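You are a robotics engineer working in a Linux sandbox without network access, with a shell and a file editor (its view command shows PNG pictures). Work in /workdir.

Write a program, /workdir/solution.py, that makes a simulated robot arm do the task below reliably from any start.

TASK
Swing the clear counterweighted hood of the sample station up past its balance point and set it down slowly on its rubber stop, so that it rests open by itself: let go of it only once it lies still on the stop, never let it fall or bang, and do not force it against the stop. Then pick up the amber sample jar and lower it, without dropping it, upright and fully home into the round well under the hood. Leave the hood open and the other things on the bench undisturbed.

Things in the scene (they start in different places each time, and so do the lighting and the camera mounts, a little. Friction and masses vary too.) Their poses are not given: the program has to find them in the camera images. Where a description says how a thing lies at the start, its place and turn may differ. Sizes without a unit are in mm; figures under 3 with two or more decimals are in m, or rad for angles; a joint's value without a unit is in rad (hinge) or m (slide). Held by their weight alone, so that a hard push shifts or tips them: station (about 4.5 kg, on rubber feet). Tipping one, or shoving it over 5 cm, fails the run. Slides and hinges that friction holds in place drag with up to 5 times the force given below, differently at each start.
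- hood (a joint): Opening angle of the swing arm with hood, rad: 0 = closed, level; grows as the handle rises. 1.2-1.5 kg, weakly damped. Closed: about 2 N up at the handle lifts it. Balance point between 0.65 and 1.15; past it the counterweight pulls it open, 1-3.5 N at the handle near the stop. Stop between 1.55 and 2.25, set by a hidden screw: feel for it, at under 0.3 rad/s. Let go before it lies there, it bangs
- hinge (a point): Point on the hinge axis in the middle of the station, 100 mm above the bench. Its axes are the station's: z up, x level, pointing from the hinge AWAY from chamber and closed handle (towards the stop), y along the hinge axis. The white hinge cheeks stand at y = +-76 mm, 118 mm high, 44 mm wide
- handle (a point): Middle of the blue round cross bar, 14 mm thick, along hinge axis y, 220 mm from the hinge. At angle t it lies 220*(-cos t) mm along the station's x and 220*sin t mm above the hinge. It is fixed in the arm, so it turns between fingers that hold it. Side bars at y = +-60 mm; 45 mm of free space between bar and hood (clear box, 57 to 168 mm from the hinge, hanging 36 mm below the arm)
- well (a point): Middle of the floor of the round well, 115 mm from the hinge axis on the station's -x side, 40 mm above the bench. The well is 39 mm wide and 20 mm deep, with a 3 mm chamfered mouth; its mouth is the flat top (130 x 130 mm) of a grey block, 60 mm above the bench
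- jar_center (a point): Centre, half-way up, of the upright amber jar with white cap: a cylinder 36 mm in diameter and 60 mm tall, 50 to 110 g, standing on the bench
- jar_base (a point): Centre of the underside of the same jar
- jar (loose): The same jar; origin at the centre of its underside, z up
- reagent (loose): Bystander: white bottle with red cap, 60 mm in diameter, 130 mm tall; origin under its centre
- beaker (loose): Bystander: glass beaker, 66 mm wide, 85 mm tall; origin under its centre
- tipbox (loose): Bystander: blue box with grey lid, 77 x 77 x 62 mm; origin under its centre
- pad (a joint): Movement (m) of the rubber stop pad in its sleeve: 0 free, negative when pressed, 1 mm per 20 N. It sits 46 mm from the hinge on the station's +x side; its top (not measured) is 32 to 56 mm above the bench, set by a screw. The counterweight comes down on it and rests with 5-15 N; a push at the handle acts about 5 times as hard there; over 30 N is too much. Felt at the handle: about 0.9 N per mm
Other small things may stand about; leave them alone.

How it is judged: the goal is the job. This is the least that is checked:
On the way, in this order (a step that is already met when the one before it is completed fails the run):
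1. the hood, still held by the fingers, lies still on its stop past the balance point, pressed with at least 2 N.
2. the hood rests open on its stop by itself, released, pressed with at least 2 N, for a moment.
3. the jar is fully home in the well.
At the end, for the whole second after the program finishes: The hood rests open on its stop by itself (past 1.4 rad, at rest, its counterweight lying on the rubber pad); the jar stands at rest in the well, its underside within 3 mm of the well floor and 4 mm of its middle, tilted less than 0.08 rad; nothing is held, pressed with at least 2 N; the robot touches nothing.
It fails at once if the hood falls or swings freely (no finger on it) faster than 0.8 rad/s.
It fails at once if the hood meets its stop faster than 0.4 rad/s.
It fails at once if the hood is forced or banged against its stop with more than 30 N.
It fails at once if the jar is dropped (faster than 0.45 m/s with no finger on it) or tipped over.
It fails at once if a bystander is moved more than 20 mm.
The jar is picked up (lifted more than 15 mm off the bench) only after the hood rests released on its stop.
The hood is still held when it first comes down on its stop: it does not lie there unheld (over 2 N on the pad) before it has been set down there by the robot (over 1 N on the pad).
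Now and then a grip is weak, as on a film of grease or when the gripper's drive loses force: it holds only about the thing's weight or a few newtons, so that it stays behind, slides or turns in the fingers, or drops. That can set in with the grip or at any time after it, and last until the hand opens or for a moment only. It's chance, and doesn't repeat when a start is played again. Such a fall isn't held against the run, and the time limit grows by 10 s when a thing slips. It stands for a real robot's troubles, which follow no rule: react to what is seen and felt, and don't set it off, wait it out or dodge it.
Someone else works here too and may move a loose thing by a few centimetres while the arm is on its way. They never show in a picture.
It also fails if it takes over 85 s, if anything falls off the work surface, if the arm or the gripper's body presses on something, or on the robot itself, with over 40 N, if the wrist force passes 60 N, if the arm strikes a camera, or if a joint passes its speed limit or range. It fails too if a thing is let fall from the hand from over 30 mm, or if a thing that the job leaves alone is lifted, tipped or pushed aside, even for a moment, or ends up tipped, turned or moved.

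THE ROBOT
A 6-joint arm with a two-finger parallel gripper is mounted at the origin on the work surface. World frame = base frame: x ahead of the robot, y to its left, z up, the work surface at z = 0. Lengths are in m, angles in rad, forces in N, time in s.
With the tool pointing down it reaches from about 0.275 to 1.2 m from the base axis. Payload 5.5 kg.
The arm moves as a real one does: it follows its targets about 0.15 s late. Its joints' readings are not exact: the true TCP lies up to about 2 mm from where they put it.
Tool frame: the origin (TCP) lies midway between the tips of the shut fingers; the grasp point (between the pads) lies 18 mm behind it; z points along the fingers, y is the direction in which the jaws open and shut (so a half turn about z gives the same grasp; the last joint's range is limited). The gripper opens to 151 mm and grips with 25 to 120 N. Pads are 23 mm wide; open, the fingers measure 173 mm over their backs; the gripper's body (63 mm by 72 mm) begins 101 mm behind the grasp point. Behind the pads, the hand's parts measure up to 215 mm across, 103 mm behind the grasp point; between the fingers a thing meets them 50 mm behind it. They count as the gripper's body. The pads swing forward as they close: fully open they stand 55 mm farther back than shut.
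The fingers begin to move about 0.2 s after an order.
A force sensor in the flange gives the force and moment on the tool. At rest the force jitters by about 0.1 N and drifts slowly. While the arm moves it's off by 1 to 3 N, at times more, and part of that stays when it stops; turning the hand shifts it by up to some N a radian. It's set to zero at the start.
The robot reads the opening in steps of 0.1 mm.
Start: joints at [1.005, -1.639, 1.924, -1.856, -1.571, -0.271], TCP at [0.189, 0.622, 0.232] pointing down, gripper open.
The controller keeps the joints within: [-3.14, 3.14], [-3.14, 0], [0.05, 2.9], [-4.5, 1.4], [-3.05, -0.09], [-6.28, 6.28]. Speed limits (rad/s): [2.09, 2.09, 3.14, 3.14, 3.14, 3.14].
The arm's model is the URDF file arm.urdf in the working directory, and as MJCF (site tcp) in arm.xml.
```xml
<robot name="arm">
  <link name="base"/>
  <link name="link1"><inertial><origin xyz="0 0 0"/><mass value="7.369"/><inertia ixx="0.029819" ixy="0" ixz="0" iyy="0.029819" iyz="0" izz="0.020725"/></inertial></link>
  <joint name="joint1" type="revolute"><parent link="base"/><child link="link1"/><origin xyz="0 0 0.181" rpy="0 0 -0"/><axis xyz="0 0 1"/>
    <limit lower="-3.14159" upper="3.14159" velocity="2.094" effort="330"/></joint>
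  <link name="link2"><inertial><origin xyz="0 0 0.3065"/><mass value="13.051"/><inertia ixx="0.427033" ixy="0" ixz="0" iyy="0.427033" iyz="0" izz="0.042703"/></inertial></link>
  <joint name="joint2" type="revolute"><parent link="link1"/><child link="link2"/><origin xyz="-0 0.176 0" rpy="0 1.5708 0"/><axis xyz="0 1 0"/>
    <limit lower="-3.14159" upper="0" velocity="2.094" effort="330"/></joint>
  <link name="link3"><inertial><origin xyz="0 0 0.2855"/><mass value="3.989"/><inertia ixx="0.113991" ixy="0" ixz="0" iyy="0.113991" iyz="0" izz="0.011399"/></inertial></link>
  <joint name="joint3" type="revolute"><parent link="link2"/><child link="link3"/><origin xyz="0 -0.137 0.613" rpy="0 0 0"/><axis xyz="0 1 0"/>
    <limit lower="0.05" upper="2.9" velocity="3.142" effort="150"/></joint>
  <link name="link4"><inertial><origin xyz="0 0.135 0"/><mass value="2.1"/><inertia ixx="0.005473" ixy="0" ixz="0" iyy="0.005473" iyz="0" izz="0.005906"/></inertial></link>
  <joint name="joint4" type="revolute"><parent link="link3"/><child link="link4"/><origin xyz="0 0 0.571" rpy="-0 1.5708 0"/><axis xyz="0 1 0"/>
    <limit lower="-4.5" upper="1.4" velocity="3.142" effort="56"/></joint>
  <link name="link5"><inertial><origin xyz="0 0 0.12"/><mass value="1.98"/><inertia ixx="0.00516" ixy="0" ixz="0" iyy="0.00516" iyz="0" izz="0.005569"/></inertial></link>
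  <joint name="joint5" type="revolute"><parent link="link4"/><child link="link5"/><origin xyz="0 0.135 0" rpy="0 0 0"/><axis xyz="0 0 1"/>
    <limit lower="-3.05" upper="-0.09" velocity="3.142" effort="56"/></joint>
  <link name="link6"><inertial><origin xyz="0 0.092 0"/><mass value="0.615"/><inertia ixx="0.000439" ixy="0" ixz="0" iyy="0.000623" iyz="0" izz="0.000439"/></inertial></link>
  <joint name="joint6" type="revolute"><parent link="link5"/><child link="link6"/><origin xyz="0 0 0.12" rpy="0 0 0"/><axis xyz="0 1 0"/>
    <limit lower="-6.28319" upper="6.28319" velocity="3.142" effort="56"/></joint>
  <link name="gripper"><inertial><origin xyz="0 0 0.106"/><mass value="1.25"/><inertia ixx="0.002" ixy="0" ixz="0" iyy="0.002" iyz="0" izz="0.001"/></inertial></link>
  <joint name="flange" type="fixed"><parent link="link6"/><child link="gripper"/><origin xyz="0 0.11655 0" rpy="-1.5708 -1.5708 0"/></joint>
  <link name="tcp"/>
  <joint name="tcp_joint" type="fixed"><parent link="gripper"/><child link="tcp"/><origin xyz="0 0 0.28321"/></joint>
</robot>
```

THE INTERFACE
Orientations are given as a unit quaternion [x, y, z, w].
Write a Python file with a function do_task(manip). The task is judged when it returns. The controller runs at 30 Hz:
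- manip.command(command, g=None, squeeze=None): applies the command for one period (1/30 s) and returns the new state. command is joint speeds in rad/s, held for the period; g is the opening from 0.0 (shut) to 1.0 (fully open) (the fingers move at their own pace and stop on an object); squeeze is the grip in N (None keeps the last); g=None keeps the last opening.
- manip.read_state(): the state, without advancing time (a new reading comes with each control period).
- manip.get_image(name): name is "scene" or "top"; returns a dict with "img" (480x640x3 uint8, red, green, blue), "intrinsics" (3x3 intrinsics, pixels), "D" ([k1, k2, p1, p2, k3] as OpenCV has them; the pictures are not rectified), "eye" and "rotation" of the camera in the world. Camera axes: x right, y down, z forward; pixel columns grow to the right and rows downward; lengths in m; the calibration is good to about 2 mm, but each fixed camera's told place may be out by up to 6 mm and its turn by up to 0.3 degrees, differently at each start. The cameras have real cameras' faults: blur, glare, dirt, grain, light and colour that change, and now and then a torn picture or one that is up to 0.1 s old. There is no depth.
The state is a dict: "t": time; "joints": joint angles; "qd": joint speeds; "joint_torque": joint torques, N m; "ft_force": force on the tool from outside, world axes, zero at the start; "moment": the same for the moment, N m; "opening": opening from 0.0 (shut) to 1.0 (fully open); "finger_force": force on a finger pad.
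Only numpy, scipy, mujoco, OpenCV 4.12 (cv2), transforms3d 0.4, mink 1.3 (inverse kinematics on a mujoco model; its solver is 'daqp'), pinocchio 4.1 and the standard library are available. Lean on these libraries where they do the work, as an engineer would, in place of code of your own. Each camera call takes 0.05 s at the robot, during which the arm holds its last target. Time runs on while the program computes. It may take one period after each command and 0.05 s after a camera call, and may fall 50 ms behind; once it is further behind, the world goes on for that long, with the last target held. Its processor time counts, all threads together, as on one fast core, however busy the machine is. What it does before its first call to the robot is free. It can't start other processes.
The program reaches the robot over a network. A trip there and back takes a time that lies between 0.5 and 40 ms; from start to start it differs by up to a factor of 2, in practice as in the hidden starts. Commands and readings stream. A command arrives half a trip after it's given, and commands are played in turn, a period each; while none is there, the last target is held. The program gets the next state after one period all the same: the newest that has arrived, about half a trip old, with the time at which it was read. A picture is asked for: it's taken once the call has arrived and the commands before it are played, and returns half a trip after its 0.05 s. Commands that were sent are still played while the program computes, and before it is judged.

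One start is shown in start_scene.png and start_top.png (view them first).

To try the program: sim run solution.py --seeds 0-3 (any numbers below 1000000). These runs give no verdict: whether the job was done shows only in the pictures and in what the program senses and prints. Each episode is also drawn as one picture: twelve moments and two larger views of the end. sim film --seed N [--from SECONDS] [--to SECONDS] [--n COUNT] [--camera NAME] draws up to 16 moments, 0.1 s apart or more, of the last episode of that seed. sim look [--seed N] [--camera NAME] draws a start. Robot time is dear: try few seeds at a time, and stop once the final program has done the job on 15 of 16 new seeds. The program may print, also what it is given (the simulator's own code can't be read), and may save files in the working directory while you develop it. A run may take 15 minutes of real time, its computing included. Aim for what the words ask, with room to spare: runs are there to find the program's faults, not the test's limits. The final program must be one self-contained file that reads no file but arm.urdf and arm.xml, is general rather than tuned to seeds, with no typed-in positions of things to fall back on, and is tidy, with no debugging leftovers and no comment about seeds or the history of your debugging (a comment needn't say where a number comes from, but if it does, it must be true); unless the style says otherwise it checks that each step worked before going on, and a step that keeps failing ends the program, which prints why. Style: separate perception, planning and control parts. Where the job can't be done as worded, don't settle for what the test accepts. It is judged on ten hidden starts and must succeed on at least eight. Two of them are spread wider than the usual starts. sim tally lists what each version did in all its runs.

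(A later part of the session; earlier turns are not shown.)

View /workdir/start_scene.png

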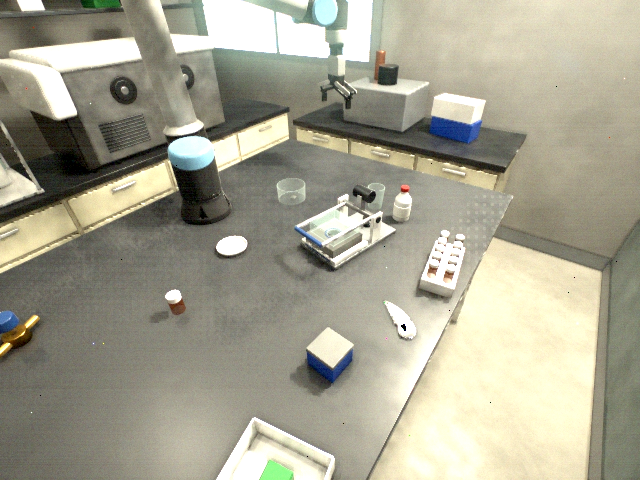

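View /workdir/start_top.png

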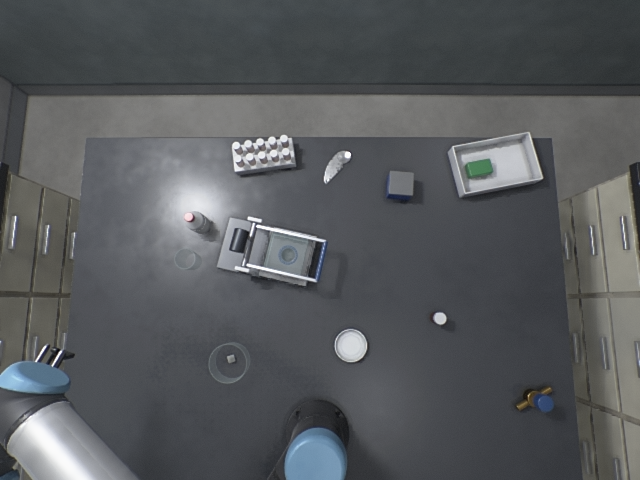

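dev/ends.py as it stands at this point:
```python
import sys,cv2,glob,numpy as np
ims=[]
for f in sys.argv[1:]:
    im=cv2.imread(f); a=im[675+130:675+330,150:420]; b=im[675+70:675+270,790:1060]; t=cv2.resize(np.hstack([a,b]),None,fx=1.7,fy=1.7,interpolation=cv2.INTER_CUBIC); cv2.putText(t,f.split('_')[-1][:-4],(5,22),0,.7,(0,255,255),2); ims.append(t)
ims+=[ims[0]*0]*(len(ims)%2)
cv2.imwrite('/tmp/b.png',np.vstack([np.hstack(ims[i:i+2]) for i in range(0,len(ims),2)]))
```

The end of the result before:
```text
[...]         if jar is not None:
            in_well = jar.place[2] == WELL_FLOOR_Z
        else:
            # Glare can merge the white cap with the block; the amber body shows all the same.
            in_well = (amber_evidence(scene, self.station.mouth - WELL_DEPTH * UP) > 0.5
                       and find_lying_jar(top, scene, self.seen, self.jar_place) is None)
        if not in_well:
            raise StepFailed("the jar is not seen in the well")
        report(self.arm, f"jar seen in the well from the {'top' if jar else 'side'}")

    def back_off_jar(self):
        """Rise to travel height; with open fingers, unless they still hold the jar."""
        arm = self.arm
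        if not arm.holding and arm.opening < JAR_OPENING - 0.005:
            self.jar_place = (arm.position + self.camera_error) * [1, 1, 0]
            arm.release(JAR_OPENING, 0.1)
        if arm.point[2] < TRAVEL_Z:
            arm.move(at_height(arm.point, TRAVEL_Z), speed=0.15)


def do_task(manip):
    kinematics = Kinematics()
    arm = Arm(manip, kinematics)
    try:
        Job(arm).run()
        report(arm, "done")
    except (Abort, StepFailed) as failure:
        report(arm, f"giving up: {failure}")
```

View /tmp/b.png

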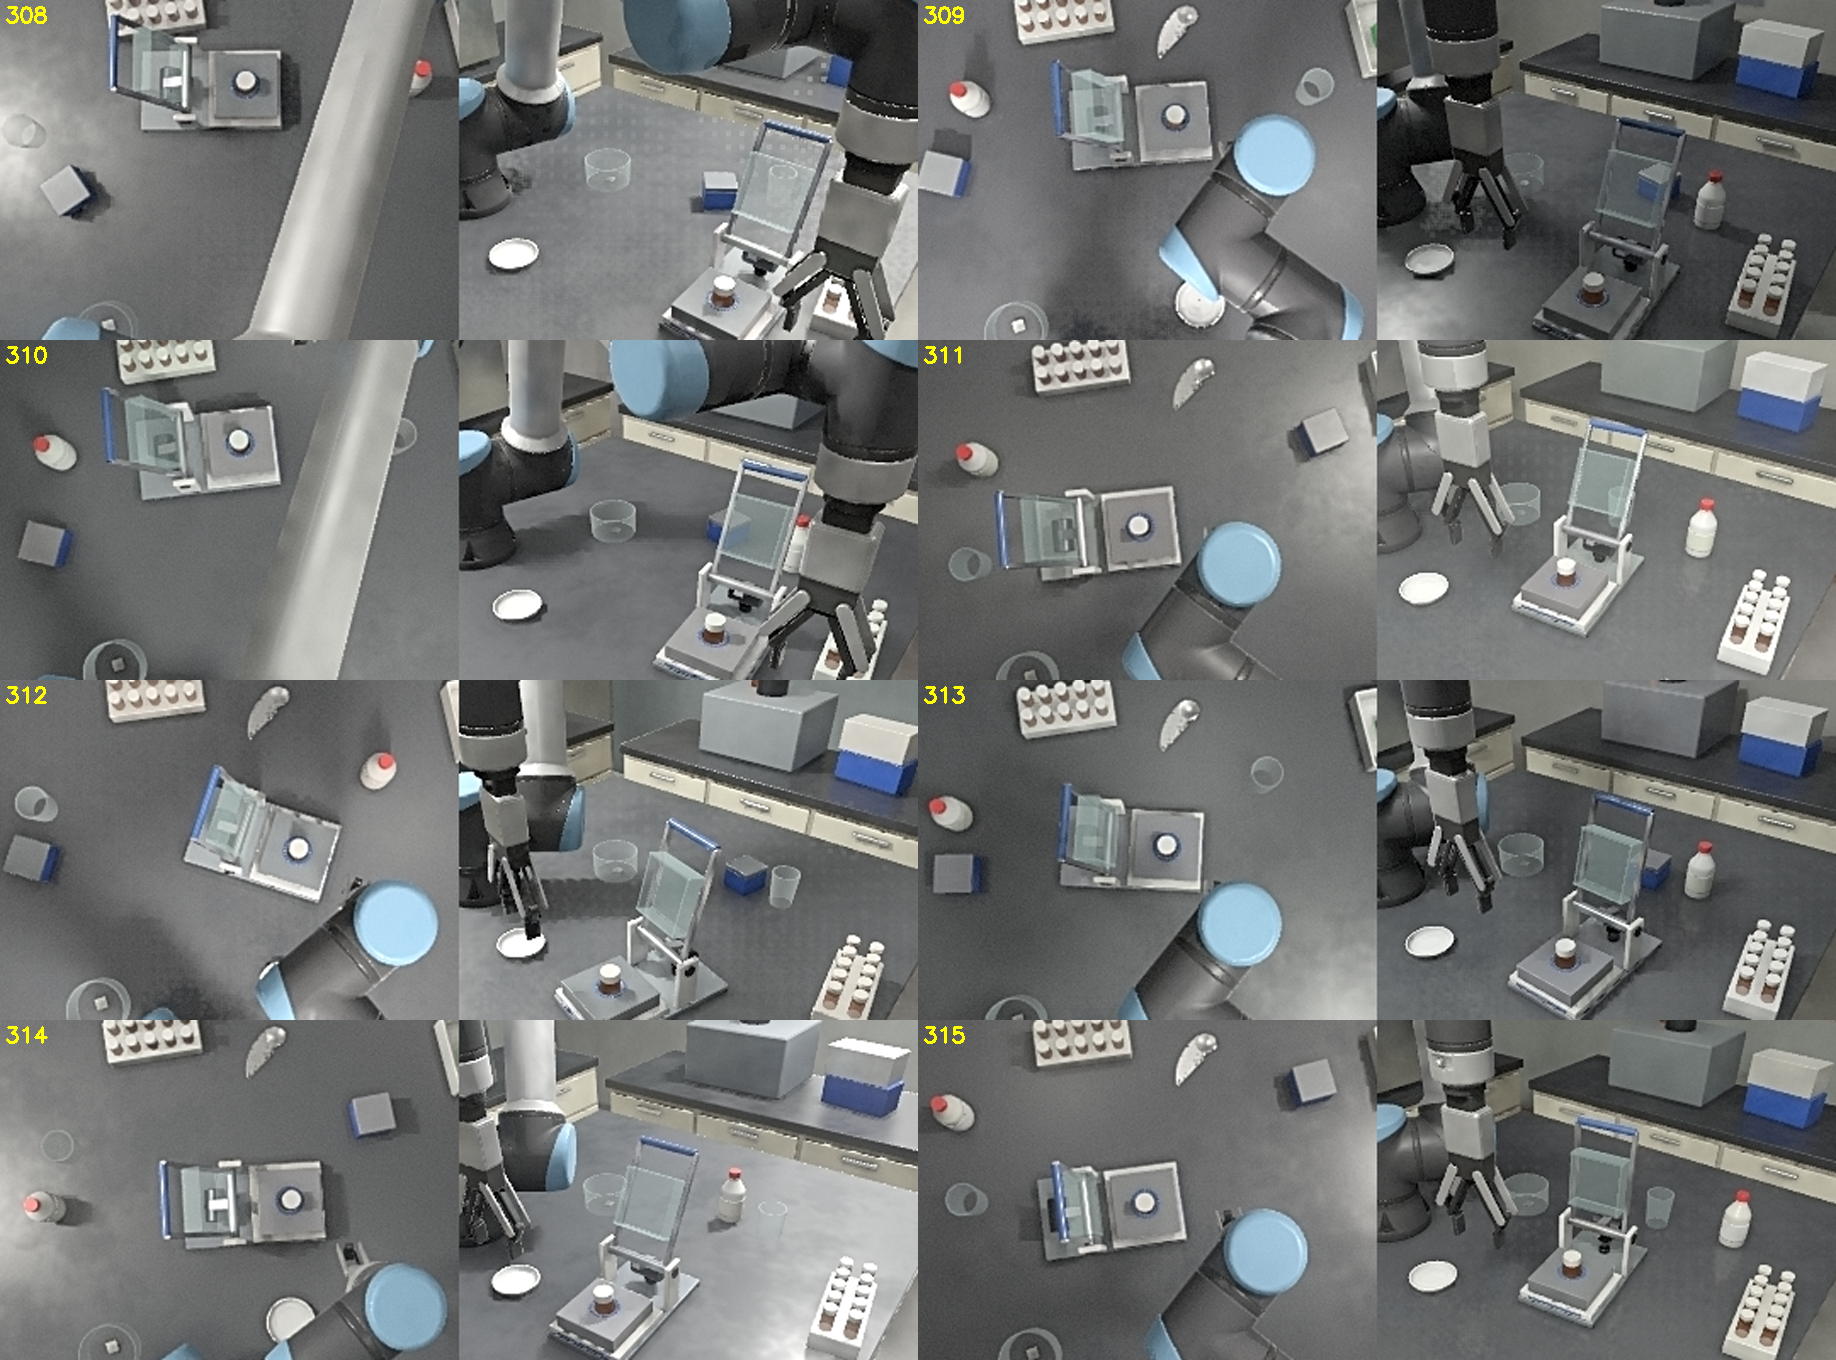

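```bash
cd /workdir && sim film --seed 308 --from 57 --to 81 --n 12 --camera scene; sim film --seed 314 --from 7.2 --to 9.4 --n 12 --camera scene; sim tally | tail -20; md5sum solution.py
```

```text
picture: /workdir/pics/part_8_308.png
picture: /workdir/pics/part_9_314.png
versions 1-6: 50 runs
version 7, dev/e3.py: 2 runs, on seeds 7,14; peak wrist force 26 N, highest fall 0 mm, largest shift of a thing to be left alone 0 mm
version 8, dev/e3.py: 6 runs, on seeds 7,14,16-19; peak wrist force 9 N, highest fall 0 mm, largest shift of a thing to be left alone 0 mm
version 9, dev/e4.py: 2 runs, on seeds 20-21; peak wrist force 9 N, highest fall 110 mm, largest shift of a thing to be left alone 0 mm
version 10, dev/e4.py: 5 runs, on seeds 20-22; peak wrist force 14 N, highest fall 124 mm, largest shift of a thing to be left alone 0 mm
version 11, dev/e5.py: 3 runs, on seeds 14,23-24; peak wrist force 9 N, highest fall 0 mm, largest shift of a thing to be left alone 0 mm
version 12, solution.py: 6 runs, on seeds 100-105; peak wrist force 10 N, highest fall 0 mm, largest shift of a thing to be left alone 0 mm
version 13, solution.py: 8 runs, on seeds 200-207; peak wrist force 24 N, highest fall 2 mm, largest shift of a thing to be left alone 0 mm
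version 14, dev/e6.py: 3 runs, on seeds 6,8,100; peak wrist force 10 N, highest fall 0 mm, largest shift of a thing to be left alone 0 mm
version 15, dev/e7.py: 1 runs, on seeds 100; peak wrist force 8 N, highest fall 0 mm, largest shift of a thing to be left alone 0 mm
version 16, dev/e8.py: 2 runs, on seeds 100,207; peak wrist force 9 N, highest fall 4 mm, largest shift of a thing to be left alone 0 mm
version 17, dev/e8.py: 1 runs, on seeds 100; peak wrist force 8 N, highest fall 1 mm, largest shift of a thing to be left alone 0 mm
version 18, solution.py as it stands: 16 runs, on seeds 300-315; peak wrist force 30 N, highest fall 0 mm, largest shift of a thing to be left alone 0 mm
59a8548184a7302b1780d0b2c5aa5867  solution.py
```

View /workdir/pics/part_8_308.png

View /workdir/pics/part_9_314.png

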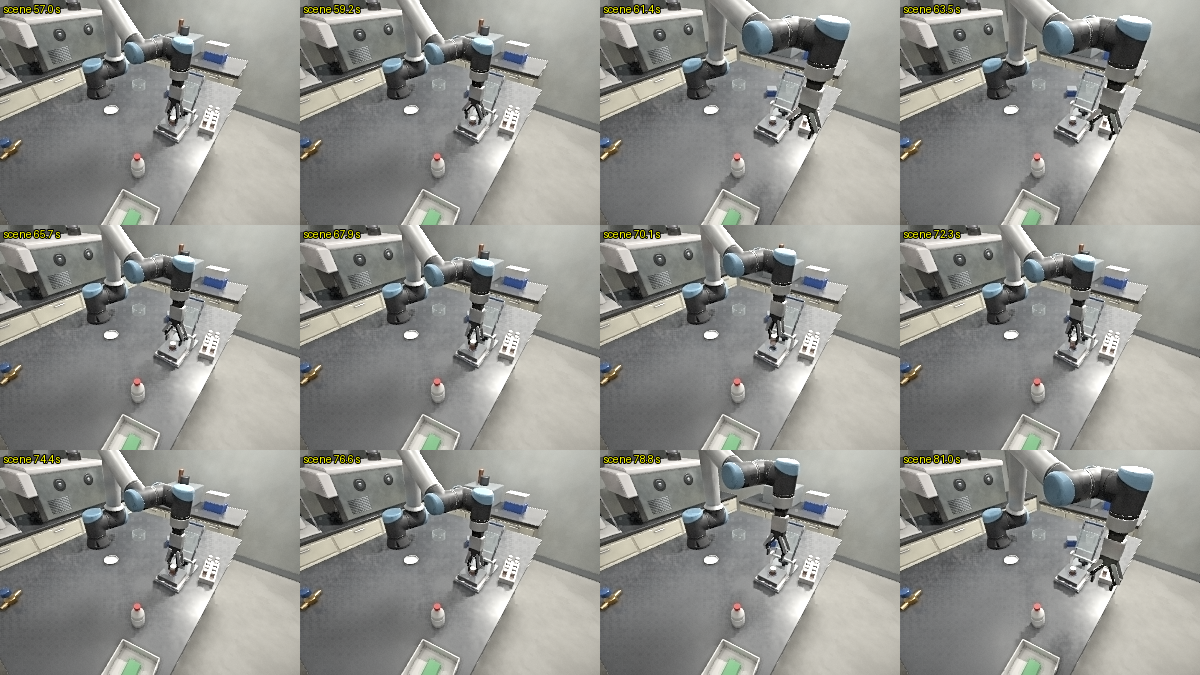

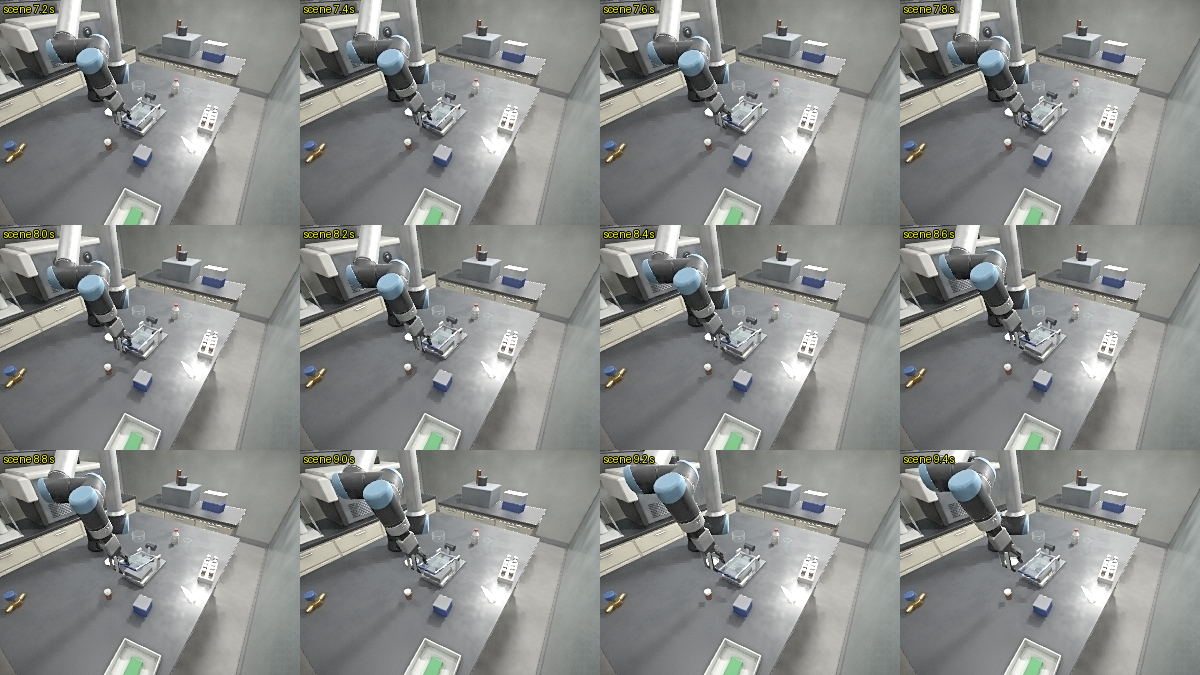

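```bash
cd /workdir && sim film --seed 314 --from 7.9 --to 9.4 --n 16 --camera scene; sim film --seed 314 --from 7.9 --to 9.4 --n 16 --camera top; ls -t pics | head -3; python - <<'E'
import cv2,glob,os,numpy as np
fs=sorted(glob.glob('pics/part_*_314.png'),key=os.path.getmtime)[-2:]
im=cv2.imread(fs[0]); print(im.shape)
t=[cv2.resize(im[r*225+75:r*225+145,c*300+95:c*300+185],None,fx=5,fy=5,interpolation=cv2.INTER_CUBIC) for r in range(4) for c in range(4)]
for i,x in enumerate(t): cv2.putText(x,f'{7.9+.1*i:.1f}',(5,22),0,.7,(0,255,255),2)
cv2.imwrite('/tmp/b.png',np.vstack([np.hstack(t[i:i+4]) for i in range(0,16,4)]))
E
sed -n 356,860p solution.py
```

View /tmp/b.png

```text
picture: /workdir/pics/part_10_314.png
picture: /workdir/pics/part_11_314.png
part_11_314.png
part_10_314.png
part_9_314.png
(900, 1200, 3)
    if np.any(contrasts(centre, yaw) < [0.07, 0.0, 0.1]) or amber_evidence(scene, place) < 0.8:
        return None
    return Jar(place, np.array([np.cos(yaw), np.sin(yaw), 0]))


def find_jar(top, scene, station, near=None):
    """The jar, looked for first near an earlier place."""
    jar = None
    if near is not None:
        jar = find_upright_jar(top, scene, station, near) or find_lying_jar(top, scene, station, near)
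    jar = jar or find_upright_jar(top, scene, station)
    if jar is None:
        raise StepFailed("the jar is not to be seen")
    return jar


def has_moved(earlier, now, patch):
    """Is what the earlier view showed at the patch of points now clearly better matched elsewhere?"""
    def looks(view, points):
        channels = [view.sample(view.brightness, points), 2 * view.sample(view.redness, points)]
        values = np.concatenate([c - c.mean(axis=-1, keepdims=True) for c in channels], axis=-1)
        return values / (np.linalg.norm(values, axis=-1, keepdims=True) + 1e-6)

    shifts = level_grid(np.zeros(3), 0.048, 0.004, 0.0).reshape(-1, 3)
    match = looks(now, shifts[:, None] + patch) @ looks(earlier, patch)
    stayed = match[np.linalg.norm(shifts, axis=1) < 0.005].max()
    return match.max() > max(stayed + 0.05, 0.5)


def jar_patch(scene, base):
    """Points on and round the jar's lower half, which a hand above it does not hide from the side."""
    across = unit(np.cross(base - scene.eye, UP))
    return base + np.array([a * across + h * UP for a in np.arange(-0.030, 0.031, 0.003)
                            for h in np.arange(-0.035, 0.026, 0.004)])


def block_patch(scene, mouth):
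    """Points on and round the near half of the block, which a hand above it does not hide from the side."""
    points = level_grid(mouth, 0.09, 0.006, BLOCK_TOP_Z).reshape(-1, 3)
    return points[(points - mouth) @ (scene.eye - mouth) > 0]


def clutter(top, points):
    """Strength of the outlines seen at the points: next to none on the bare bench."""
    smooth = cv2.GaussianBlur(top.brightness, (0, 0), 1)
    edges = cv2.magnitude(cv2.Sobel(smooth, -1, 1, 0), cv2.Sobel(smooth, -1, 0, 1))
    return top.sample(edges, points)


# ======================================================================================
# Planning
# ======================================================================================

TRAVEL_Z = 0.19                # the hand, and a jar in it, pass over the tallest bystander
OVER_HOOD_Z = 0.40             # the open fingers pass over the handle at any hood angle
JAR_GRIP_Z = 0.044             # grasp point over the jar's underside: fingertips clear the block
JAR_OPENING = 0.076
JAR_SQUEEZE = 40.0
HANDLE_SQUEEZE = 25.0          # the least there is, since the bar has to turn between the pads
HANDLE_OPENING = 0.050         # the inner finger fits between bar and hood
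HANDLE_LEAN = 1.25             # hood angle at which the hand, as it takes the bar, points at the hinge
HANDLE_DEPTH = 0.006           # the bar starts this far behind the grasp point, as it rolls tipwards


def at_height(point, height):
    return np.array([point[0], point[1], height])


def hand_frame(approach, jaws, like):
    """Hand orientation with the given approach and jaw axes, the one of the two nearer to like."""
    if jaws @ like[:, 1] < 0:
        jaws = -jaws
    return np.column_stack([np.cross(jaws, approach), jaws, approach])


def hood_grip_pose(station, angle, like):
    """Grasp point and hand orientation that hold the bar at a hood angle.

    The hand comes from above, clear of the bench, and lets the bar roll between the pads until it
    points at the hinge. From there it turns with the hood, whose pull then lies square on a pad.
    """
    blend = 0.15
    lean = max(angle, HANDLE_LEAN) + max(blend - abs(angle - HANDLE_LEAN), 0) ** 2 / (4 * blend)
    rolled = BAR_RADIUS * (angle - lean + HANDLE_LEAN)
    frame = hand_frame(-station.radial(lean), station.tangent(lean), like)
    return station.handle(angle) + (HANDLE_DEPTH - rolled) * frame[:, 2], frame


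def jar_jaw_axis(top, station, base):
    """Jaw direction that keeps the fingers off the station and off other things near the jar."""
    turns = np.radians(np.arange(-90, 90, 15))
    jaws = np.outer(np.cos(turns), station.y) + np.outer(np.sin(turns), station.x)
    along, across = (v.reshape(-1, 1, 1) for v in np.meshgrid(
        np.r_[-0.075:-0.034:0.005, 0.035:0.076:0.005], np.linspace(-0.02, 0.02, 7)))
    swept = base + JAR_HEIGHT * UP + along * jaws + across * np.cross(UP, jaws)
    local = station.to_local(swept)[..., :2]
    on_station = np.all((local > FOOTPRINT[0]) & (local < FOOTPRINT[1]), axis=-1)
    cost = 5 * on_station.mean(axis=0) + clutter(top, swept).mean(axis=0) + 0.05 * np.abs(turns)
    return jaws[cost.argmin()]


@dataclass(frozen=True)
class JarGrasp:
    """How the jar is taken, and what that means for the hand once the jar is upright over the well."""
    point: np.ndarray
    frame: np.ndarray
    lean: float = 0.0          # of the hand from the vertical, away from the hood
    offset: float = 0.0        # of the grasp point from the jar's axis, the same way
    jaw_sense: float = 0.0     # of the jaws along the station's y; 0 if either will do

    def frames_at_well(self, station, like):
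        """The hand's orientation while it carries the jar, and while it lowers it."""
        carrying = hand_frame(-UP, station.y, like)
        if self.jaw_sense * (carrying[:, 1] @ station.y) < 0:
            carrying = carrying * [-1, -1, 1]
        return carrying, Rotation.from_rotvec(-self.lean * station.y).as_matrix() @ carrying


def plan_jar_grasp(top, station, jar, like):
    """From straight above; but a fallen jar slantwise over its cap, so that a quarter turn rights it."""
    if jar.lying_along is None:
        jaws = station.y if jar.place[2] > 0 else jar_jaw_axis(top, station, jar.place)
        return JarGrasp(jar.place + JAR_GRIP_Z * UP, hand_frame(-UP, jaws, like))
    slant, above_axis = np.radians(30), 0.008
    if jar.place[2] > 0 and jar.lying_along @ station.x > 0.4:
        raise Abort("the jar lies with its cap to the hood, which leaves no room for the hand")
    across = np.cross(jar.lying_along, UP)
    frame = hand_frame(-np.cos(slant) * UP - np.sin(slant) * jar.lying_along, across, like)
    point = jar.place + (JAR_GRIP_Z - JAR_HEIGHT / 2) * jar.lying_along + (JAR_RADIUS + above_axis) * UP
    return JarGrasp(point, frame, np.pi / 2 - slant, above_axis, -np.sign(frame[:, 1] @ across))


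def look_point(kinematics, joints, frame, station, target, eyes):
    """A place for the hand near the target, off the open hood, from which the arm does not hide it."""
    sights = np.array([unit(eye - target) for eye in eyes])
    options = []
    for distance in (0.10, 0.14, 0.18, 0.23):
        for direction in circle(12):
            point = at_height(target + distance * direction, TRAVEL_Z)
            x, y, _ = station.to_local(point)
            if np.linalg.norm(point[:2]) < REACH[0] + 0.07 or (x > -0.18 and abs(y) < 0.22):
                continue
            joints = kinematics.solve(joints, point, frame)
            arm_points = kinematics.skeleton(joints)[:, None] - target
            options.append((np.linalg.norm(np.cross(arm_points, sights), axis=-1).min(), point))
        if options and max(gap for gap, _ in options) > 0.115:
            break
    if not options:
        raise Abort("there is no place to look from")
    return max(options, key=lambda option: option[0])[1]


# ======================================================================================
# Control
# ======================================================================================

class Kinematics:
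    """The arm's model. Poses are those of the grasp point."""

    def __init__(self):
        self.model = mujoco.MjModel.from_xml_path("arm.xml")
        self.configuration = mink.Configuration(self.model)
        self.task = mink.FrameTask("tcp", "site", position_cost=1.0, orientation_cost=1.0)
        self.limits = [mink.ConfigurationLimit(self.model, min_distance_from_limits=0.03)]
        # The moment is read about the last joint, and includes the weight of all beyond it.
        data, wrist = self.configuration.data, self.model.body("link6").id
        point, _ = self.pose(np.zeros(6))
        self.wrist_lever = np.linalg.norm(point - data.xpos[wrist])
        self.hand_moment = 9.81 * self.model.body_subtreemass[wrist] * np.linalg.norm(
            data.subtree_com[wrist] - data.xpos[wrist])

    def pose(self, joints):
        self.configuration.update(joints)
        tcp = self.configuration.get_transform_frame_to_world("tcp", "site")
        frame = tcp.rotation().as_matrix()
        return tcp.translation() - TIP_AHEAD * frame[:, 2], frame

    def solve(self, joints, point, frame):
        """The joint angles for a pose that are reached from the given ones by small steps."""
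        self.configuration.update(joints)
        self.task.set_target(mink.SE3.from_rotation_and_translation(
            mink.SO3.from_matrix(frame), point + TIP_AHEAD * frame[:, 2]))
        for _ in range(40):
            change = mink.solve_ik(self.configuration, [self.task], 1.0, "daqp", damping=1e-6, limits=self.limits)
            largest = np.abs(change).max()
            self.configuration.integrate_inplace(change / max(1.0, largest / 0.2), 1.0)
            if largest < 0.002:
                break
        return self.configuration.q

    def external_force(self, joints, torques):
        """The force on the hand that, beside the arm's own weight, explains the joint torques."""
        self.configuration.update(joints)
        data, jacobian = self.configuration.data, np.zeros((6, 6))
        mujoco.mj_forward(self.model, data)
        mujoco.mj_jacSite(self.model, data, jacobian[:3], jacobian[3:], self.model.site("tcp").id)
        return np.linalg.solve(jacobian.T, data.qfrc_bias - torques)[:3]

    def skeleton(self, joints):
        """Points along the arm from the shoulder to the hand, with the housings that jut out at the joints."""
        point, _ = self.pose(joints)
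        corners = np.vstack([self.configuration.data.xpos[2:], point])
        links = [np.linspace(a - 0.055 * unit(b - a), b + 0.03 * unit(b - a), 12)
                 for a, b in zip(corners, corners[1:])]
        return np.vstack(links)


class Arm:
    """Streams hand poses to the robot. point and frame are its target, position is where it is."""

    def __init__(self, manip, kinematics):
        self.manip, self.kinematics = manip, kinematics
        self.state = manip.read_state()
        self.joints = np.array(self.state["joints"], float)
        self.point, self.frame = kinematics.pose(self.joints)
        self.jaw_order, self.squeeze = None, None
        self.holding = None
        self.readings = deque(maxlen=5)
        self.zero = np.zeros((2, 3))
        self._read()

    def _read(self):
        self.position, frame = self.kinematics.pose(self.state["joints"])
        self.approach = frame[:, 2]
        own_weight = self.kinematics.hand_moment * np.cross(self.approach, -UP)
        self.readings.append(np.array([self.state["ft_force"], self.state["moment"] - own_weight]))

    @property
    def time(self):
        return self.state["t"]

    @property
    def opening(self):
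        return self.state["opening"] * FULL_OPENING

    @property
    def force(self):
        return self.readings[-1][0] - self.zero[0]

    @property
    def side_force(self):
        """Force across the fingers, from the moment, which is far steadier than the force reading."""
        return np.cross(self.readings[-1][1] - self.zero[1], self.approach) / self.kinematics.wrist_lever

    @property
    def steady_force(self):
        """The whole force, with its part across the fingers taken from the moment."""
        return self.side_force + (self.force @ self.approach) * self.approach

    @property
    def unwound(self):
        """The hand's orientation with the last joint turned some way towards the middle of its range."""
        return self.frame @ Rotation.from_euler("z", -np.clip(0.2 * self.joints[5], -0.7, 0.7)).as_matrix()

    def step(self, point, frame=None):
        """One control period towards a pose. Raises if what is held has left the fingers."""
        self.point, self.frame = point, self.frame if frame is None else frame
        speeds = (self.kinematics.solve(self.joints, self.point, self.frame) - self.joints) / DT
        speeds /= max(1.0, np.abs(speeds / (0.8 * SPEED_LIMITS)).max())
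        self.joints = self.joints + speeds * DT
        self.state = self.manip.command(speeds, self.jaw_order, self.squeeze)
        self._read()
        if self.holding and self.opening < self.holding[1] - 0.006:
            name, self.holding = self.holding[0], None
            raise StepFailed(f"the {name} slipped out of the fingers")

    def wait(self, seconds):
        for _ in range(round(seconds / DT)):
            self.step(self.point)

    def tare(self):
        self.wait(0.3)
        self.zero = np.mean(self.readings, axis=0)

    def follow(self, points, frames, guard):
        """Run through the poses, one a period. Backs off and raises if that meets a force."""
        before, trail = np.median(self.readings, axis=0)[0], deque([self.position], maxlen=3)
        for point, frame in zip(points, frames):
            self.step(point, frame)
            trail.append(self.position)
            if np.linalg.norm(self.readings[-1][0] - before) > guard:
                self.step(trail[0])
                self.wait(0.3)
                raise StepFailed("the hand ran into something")

    def move(self, goal, frame=None, via=None, speed=0.25, guard=20.0):
        """A smooth move at the given mean speed, curved towards via."""
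        start = self.point
        via = (start + goal) / 2 if via is None else via
        ends = Rotation.from_matrix([self.frame, self.frame if frame is None else frame])
        length = (np.linalg.norm(via - start) + np.linalg.norm(goal - via) + np.linalg.norm(goal - start)) / 2
        turn = (ends[0].inv() * ends[1]).magnitude()
        duration = max(length / speed, np.sqrt(length / 0.12), turn / 0.8, 0.2)
        phase = np.linspace(0, 1, int(duration / DT) + 2)[1:, None]
        s = np.clip(phase ** 3 * (10 - 15 * phase + 6 * phase ** 2), 0, 1)
        points = (1 - s) ** 2 * start + 2 * s * (1 - s) * via + s * s * goal
        self.follow(points, Slerp([0, 1], ends)(s[:, 0]).as_matrix(), guard)

    def creep(self, goal, speed=0.025):
        """A straight move close to things, slow enough to stop gently if one is in the way."""
        count = int(np.linalg.norm(goal - self.point) / speed / DT) + 1
        self.follow(np.linspace(self.point, goal, count + 1)[1:], [self.frame] * count, guard=6.0)

    def touch(self, direction, distance, speed=0.010):
        """Move sideways until something is felt. Returns the hand's place then, or None."""
        self.tare()
        for _ in range(int(distance / speed / DT)):
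            self.step(self.point + direction * speed * DT)
            if self.side_force @ direction < -0.7:
                contact = self.position
                self.step(contact - 0.001 * direction)
                self.wait(0.25)
                return contact
        return None

    def set_opening(self, width):
        self.holding = None
        self.jaw_order = width / FULL_OPENING

    def grip(self, name, width, squeeze):
        """Close on a thing and check that it has the width it should have."""
        self.jaw_order, self.squeeze = 0.0, squeeze
        self.wait(0.35)
        for _ in range(15):
            before = self.opening
            self.wait(0.1)
            if abs(self.opening - before) < 0.0005:
                break
        if abs(self.opening - width) > 0.004:
            raise StepFailed(f"the fingers closed to {self.opening * 1e3:.0f} mm, not on the {name}")
        self.holding = (name, self.opening)

    def release(self, width, seconds):
        """Open gradually, so that what was held settles by itself."""
        for between in np.linspace(self.opening, width, round(seconds / DT)):
            self.set_opening(between)
            self.step(self.point)
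        self.wait(0.35)

    def look(self, camera, count=3):
        return View([self.manip.get_image(camera) for _ in range(count)])


class HoodSwing:
    """Leads the gripped handle along its arc, yielding to forces that are not along it."""
    SWING_SPEED, FEEL_SPEED, ACCELERATION = 0.36, 0.07, 0.45
    YIELD = 0.0004             # m/s per N
    PAD_STIFFNESS = 850.0      # N on the pad per rad of the hand, the arm's own give included
    PAD_LOAD = 9.5             # what the hood is set down with: about the middle of its resting loads

    def __init__(self, arm, station):
        self.arm, self.station = arm, station
        self.angle, self.outward, self.sideways = 0.0, 0.0, 0.0

    @property
    def actual_angle(self):
        x, _, z = self.station.to_local(self.arm.position)
        return np.arctan2(z - HINGE_Z, -x)

    @property
    def pad_load(self):
        """The hand's push along the arc as a force at the pad; only its changes mean anything."""
        return -(self.arm.side_force @ self.station.tangent(self.angle)) * HANDLE_REACH / PAD_REACH

    def step(self, angle, comply=True):
        arm, station = self.arm, self.station
        self.angle = angle
        radial = station.radial(angle)
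        if comply:
            # While the hand is not in line with the hood, leaning in lets the lower finger carry the bar.
            lean_in = 3.0 * np.sin(max(HANDLE_LEAN - angle, 0))
            self.outward = np.clip(self.outward + self.YIELD * DT * (arm.force @ radial - lean_in), -0.010, 0.006)
            self.sideways = np.clip(self.sideways + self.YIELD * DT * (arm.force @ station.y), -0.010, 0.010)
        point, frame = hood_grip_pose(station, angle, arm.frame)
        arm.step(point + self.outward * radial + self.sideways * station.y, frame)
        if np.linalg.norm(arm.force) > 35:
            raise Abort(f"the hood is jammed at {angle:.2f} rad")

    def rest_at(self, angle, seconds):
        """Go to an angle close by and return the pad load once it has settled."""
        loads = []
        for _ in range(round(seconds / DT)):
            self.step(angle, comply=False)
            loads.append(self.pad_load)
        return np.mean(loads[-4:])

    def lift(self):
        """Swing past the balance point, to just short of where the stop may be."""
        end, speed = STOP_RANGE[0] - 0.08, 0.0
        while self.angle < end:
            braking = np.sqrt(self.FEEL_SPEED ** 2 + 2 * self.ACCELERATION * (end - self.angle))
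            speed = min(speed + self.ACCELERATION * DT, self.SWING_SPEED, braking)
            self.step(self.angle + speed * DT)

    def set_down(self):
        """Creep on until the hood lies on something as springy as the pad. Returns the load on that."""
        loads = deque([self.pad_load], maxlen=8)
        while self.angle < STOP_RANGE[1] + 0.08:
            self.step(self.angle + self.FEEL_SPEED * DT)
            loads.append(self.pad_load)
            free = np.median(list(loads)[:4])
            if loads[-1] - free > 2.0:
                contact = self.actual_angle - (loads[-1] - free) / self.PAD_STIFFNESS
                light = self.rest_at(contact + (self.PAD_LOAD - 2.5) / self.PAD_STIFFNESS, 0.5) - free
                full = self.rest_at(contact + self.PAD_LOAD / self.PAD_STIFFNESS, 0.5) - free
                if full > 13.0 or (full > 4.0 and full - light > 1.2):
                    self.rest_at(self.angle, 0.7)
                    return full
                loads = deque([self.pad_load], maxlen=8)
        raise Abort("no stop was felt in the range where it should be")


class JarInsertion:
    """Lowers the held jar into the well, following the chamfer and feeling for the floor."""
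    PRESS, TOUCH = 5.0, 1.1
    SIDE_YIELD, SINK = 0.0005, 0.0003      # m/s per N
    SPIRAL_PITCH, SPIRAL_SPEED = 0.003, 0.007

    def __init__(self, arm):
        self.arm = arm
        self.aim = arm.point
        self.no_load = 0.0
        self.top = BLOCK_TOP_Z             # the height at which the jar meets the block

    @property
    def height(self):
        """Height of the jar's underside, if it has not slid in the fingers."""
        return self.arm.position[2] - JAR_GRIP_Z

    @property
    def load(self):
        """Upward force from the joint torques: at an even speed, quiet enough to spare a weak grip."""
        state = self.arm.state
        return self.arm.kinematics.external_force(state["joints"], state["joint_torque"])[2] - self.no_load

    def lower(self, speed):
        """One period downwards, giving way to a push from the side."""
        arm = self.arm
        side = arm.steady_force * [1, 1, 0]
        arm.step(arm.point + (self.SIDE_YIELD * side * (np.linalg.norm(side) > 0.3) - speed * UP) * DT)

    def press(self):
        """Lean on what the jar has met. Returns whether that holds it up."""
        arm = self.arm
        # The target runs ahead of the lagging arm; in contact that lead would turn into force.
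        arm.step(at_height(arm.point, max(arm.point[2], arm.position[2] - 0.0003)))
        loads, heights = deque(maxlen=8), deque(maxlen=14)
        # The time is limited because a weak grip lets the fingers slide on down a stopped jar.
        for _ in range(round(1.8 / DT)):
            loads.append(self.load)
            heights.append(self.height)
            self.lower(self.SINK * (self.PRESS - loads[-1]))
            if len(loads) == loads.maxlen and np.mean(loads) < 0.7 * self.TOUCH:
                return False
            if len(heights) == heights.maxlen and min(loads) > self.TOUCH and heights[0] - heights[-1] < 0.00015:
                break
        return True

    def descend(self, from_clear=True):
        """Go down until the jar is stopped or must be home. Returns whether it was stopped."""
        arm = self.arm
        if from_clear:
            arm.wait(0.15)
            arm.tare()
            self.no_load += self.load
        deadline, speed = arm.time + 12, 0.0
        while self.height > WELL_FLOOR_Z - 0.005:
            if arm.time > deadline:
                raise StepFailed("the jar makes no headway")
            near_contact = min(abs(self.height - self.top + depth - 0.002) for depth in (0, WELL_DEPTH)) < 0.005
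            speed += np.clip((0.006 if near_contact else 0.013) - speed, -0.025 * DT, 0.02 * DT)
            self.lower(speed)
            if self.load > self.TOUCH:
                if self.press():
                    return True
                speed = self.SINK * self.PRESS
        return False

    def spiral(self, reach):
        """Slide the jar lightly over the block in a widening spiral. Returns whether it dipped in."""
        arm = self.arm
        centre, level, turn = arm.point, self.height, 0.0
        z, press = centre[2], np.mean(arm.readings, axis=0)[0, 2] - arm.zero[0, 2] - 1.0
        while self.height > level - 0.0006:
            radius = self.SPIRAL_PITCH * turn / (2 * np.pi)
            if radius > reach or np.linalg.norm(arm.steady_force[:2]) > 10:
                arm.move(centre)
                return False
            # Where the jar loses its support, it is let down instead of being led on.
            lacking = press - arm.force[2]
            turn += np.clip(1 - lacking / 2.5, 0, 1) * self.SPIRAL_SPEED * DT / max(radius, 0.001)
            z = min(z - self.SINK * lacking * DT, centre[2] + 0.0001)
            arm.step(np.array([centre[0] + radius * np.cos(turn), centre[1] + radius * np.sin(turn), z]))
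        return True

    def is_walled_in(self):
        """Lift the jar by half the well's depth, and feel whether there still is a wall on both sides."""
        arm = self.arm
        middle = arm.point + WELL_DEPTH / 2 * UP
        arm.move(middle)
        for side in (1, -1):
            wall = arm.touch(side * arm.frame[:, 1], 0.006, speed=0.008)
            arm.move(middle)
            if wall is None:
                return False
```

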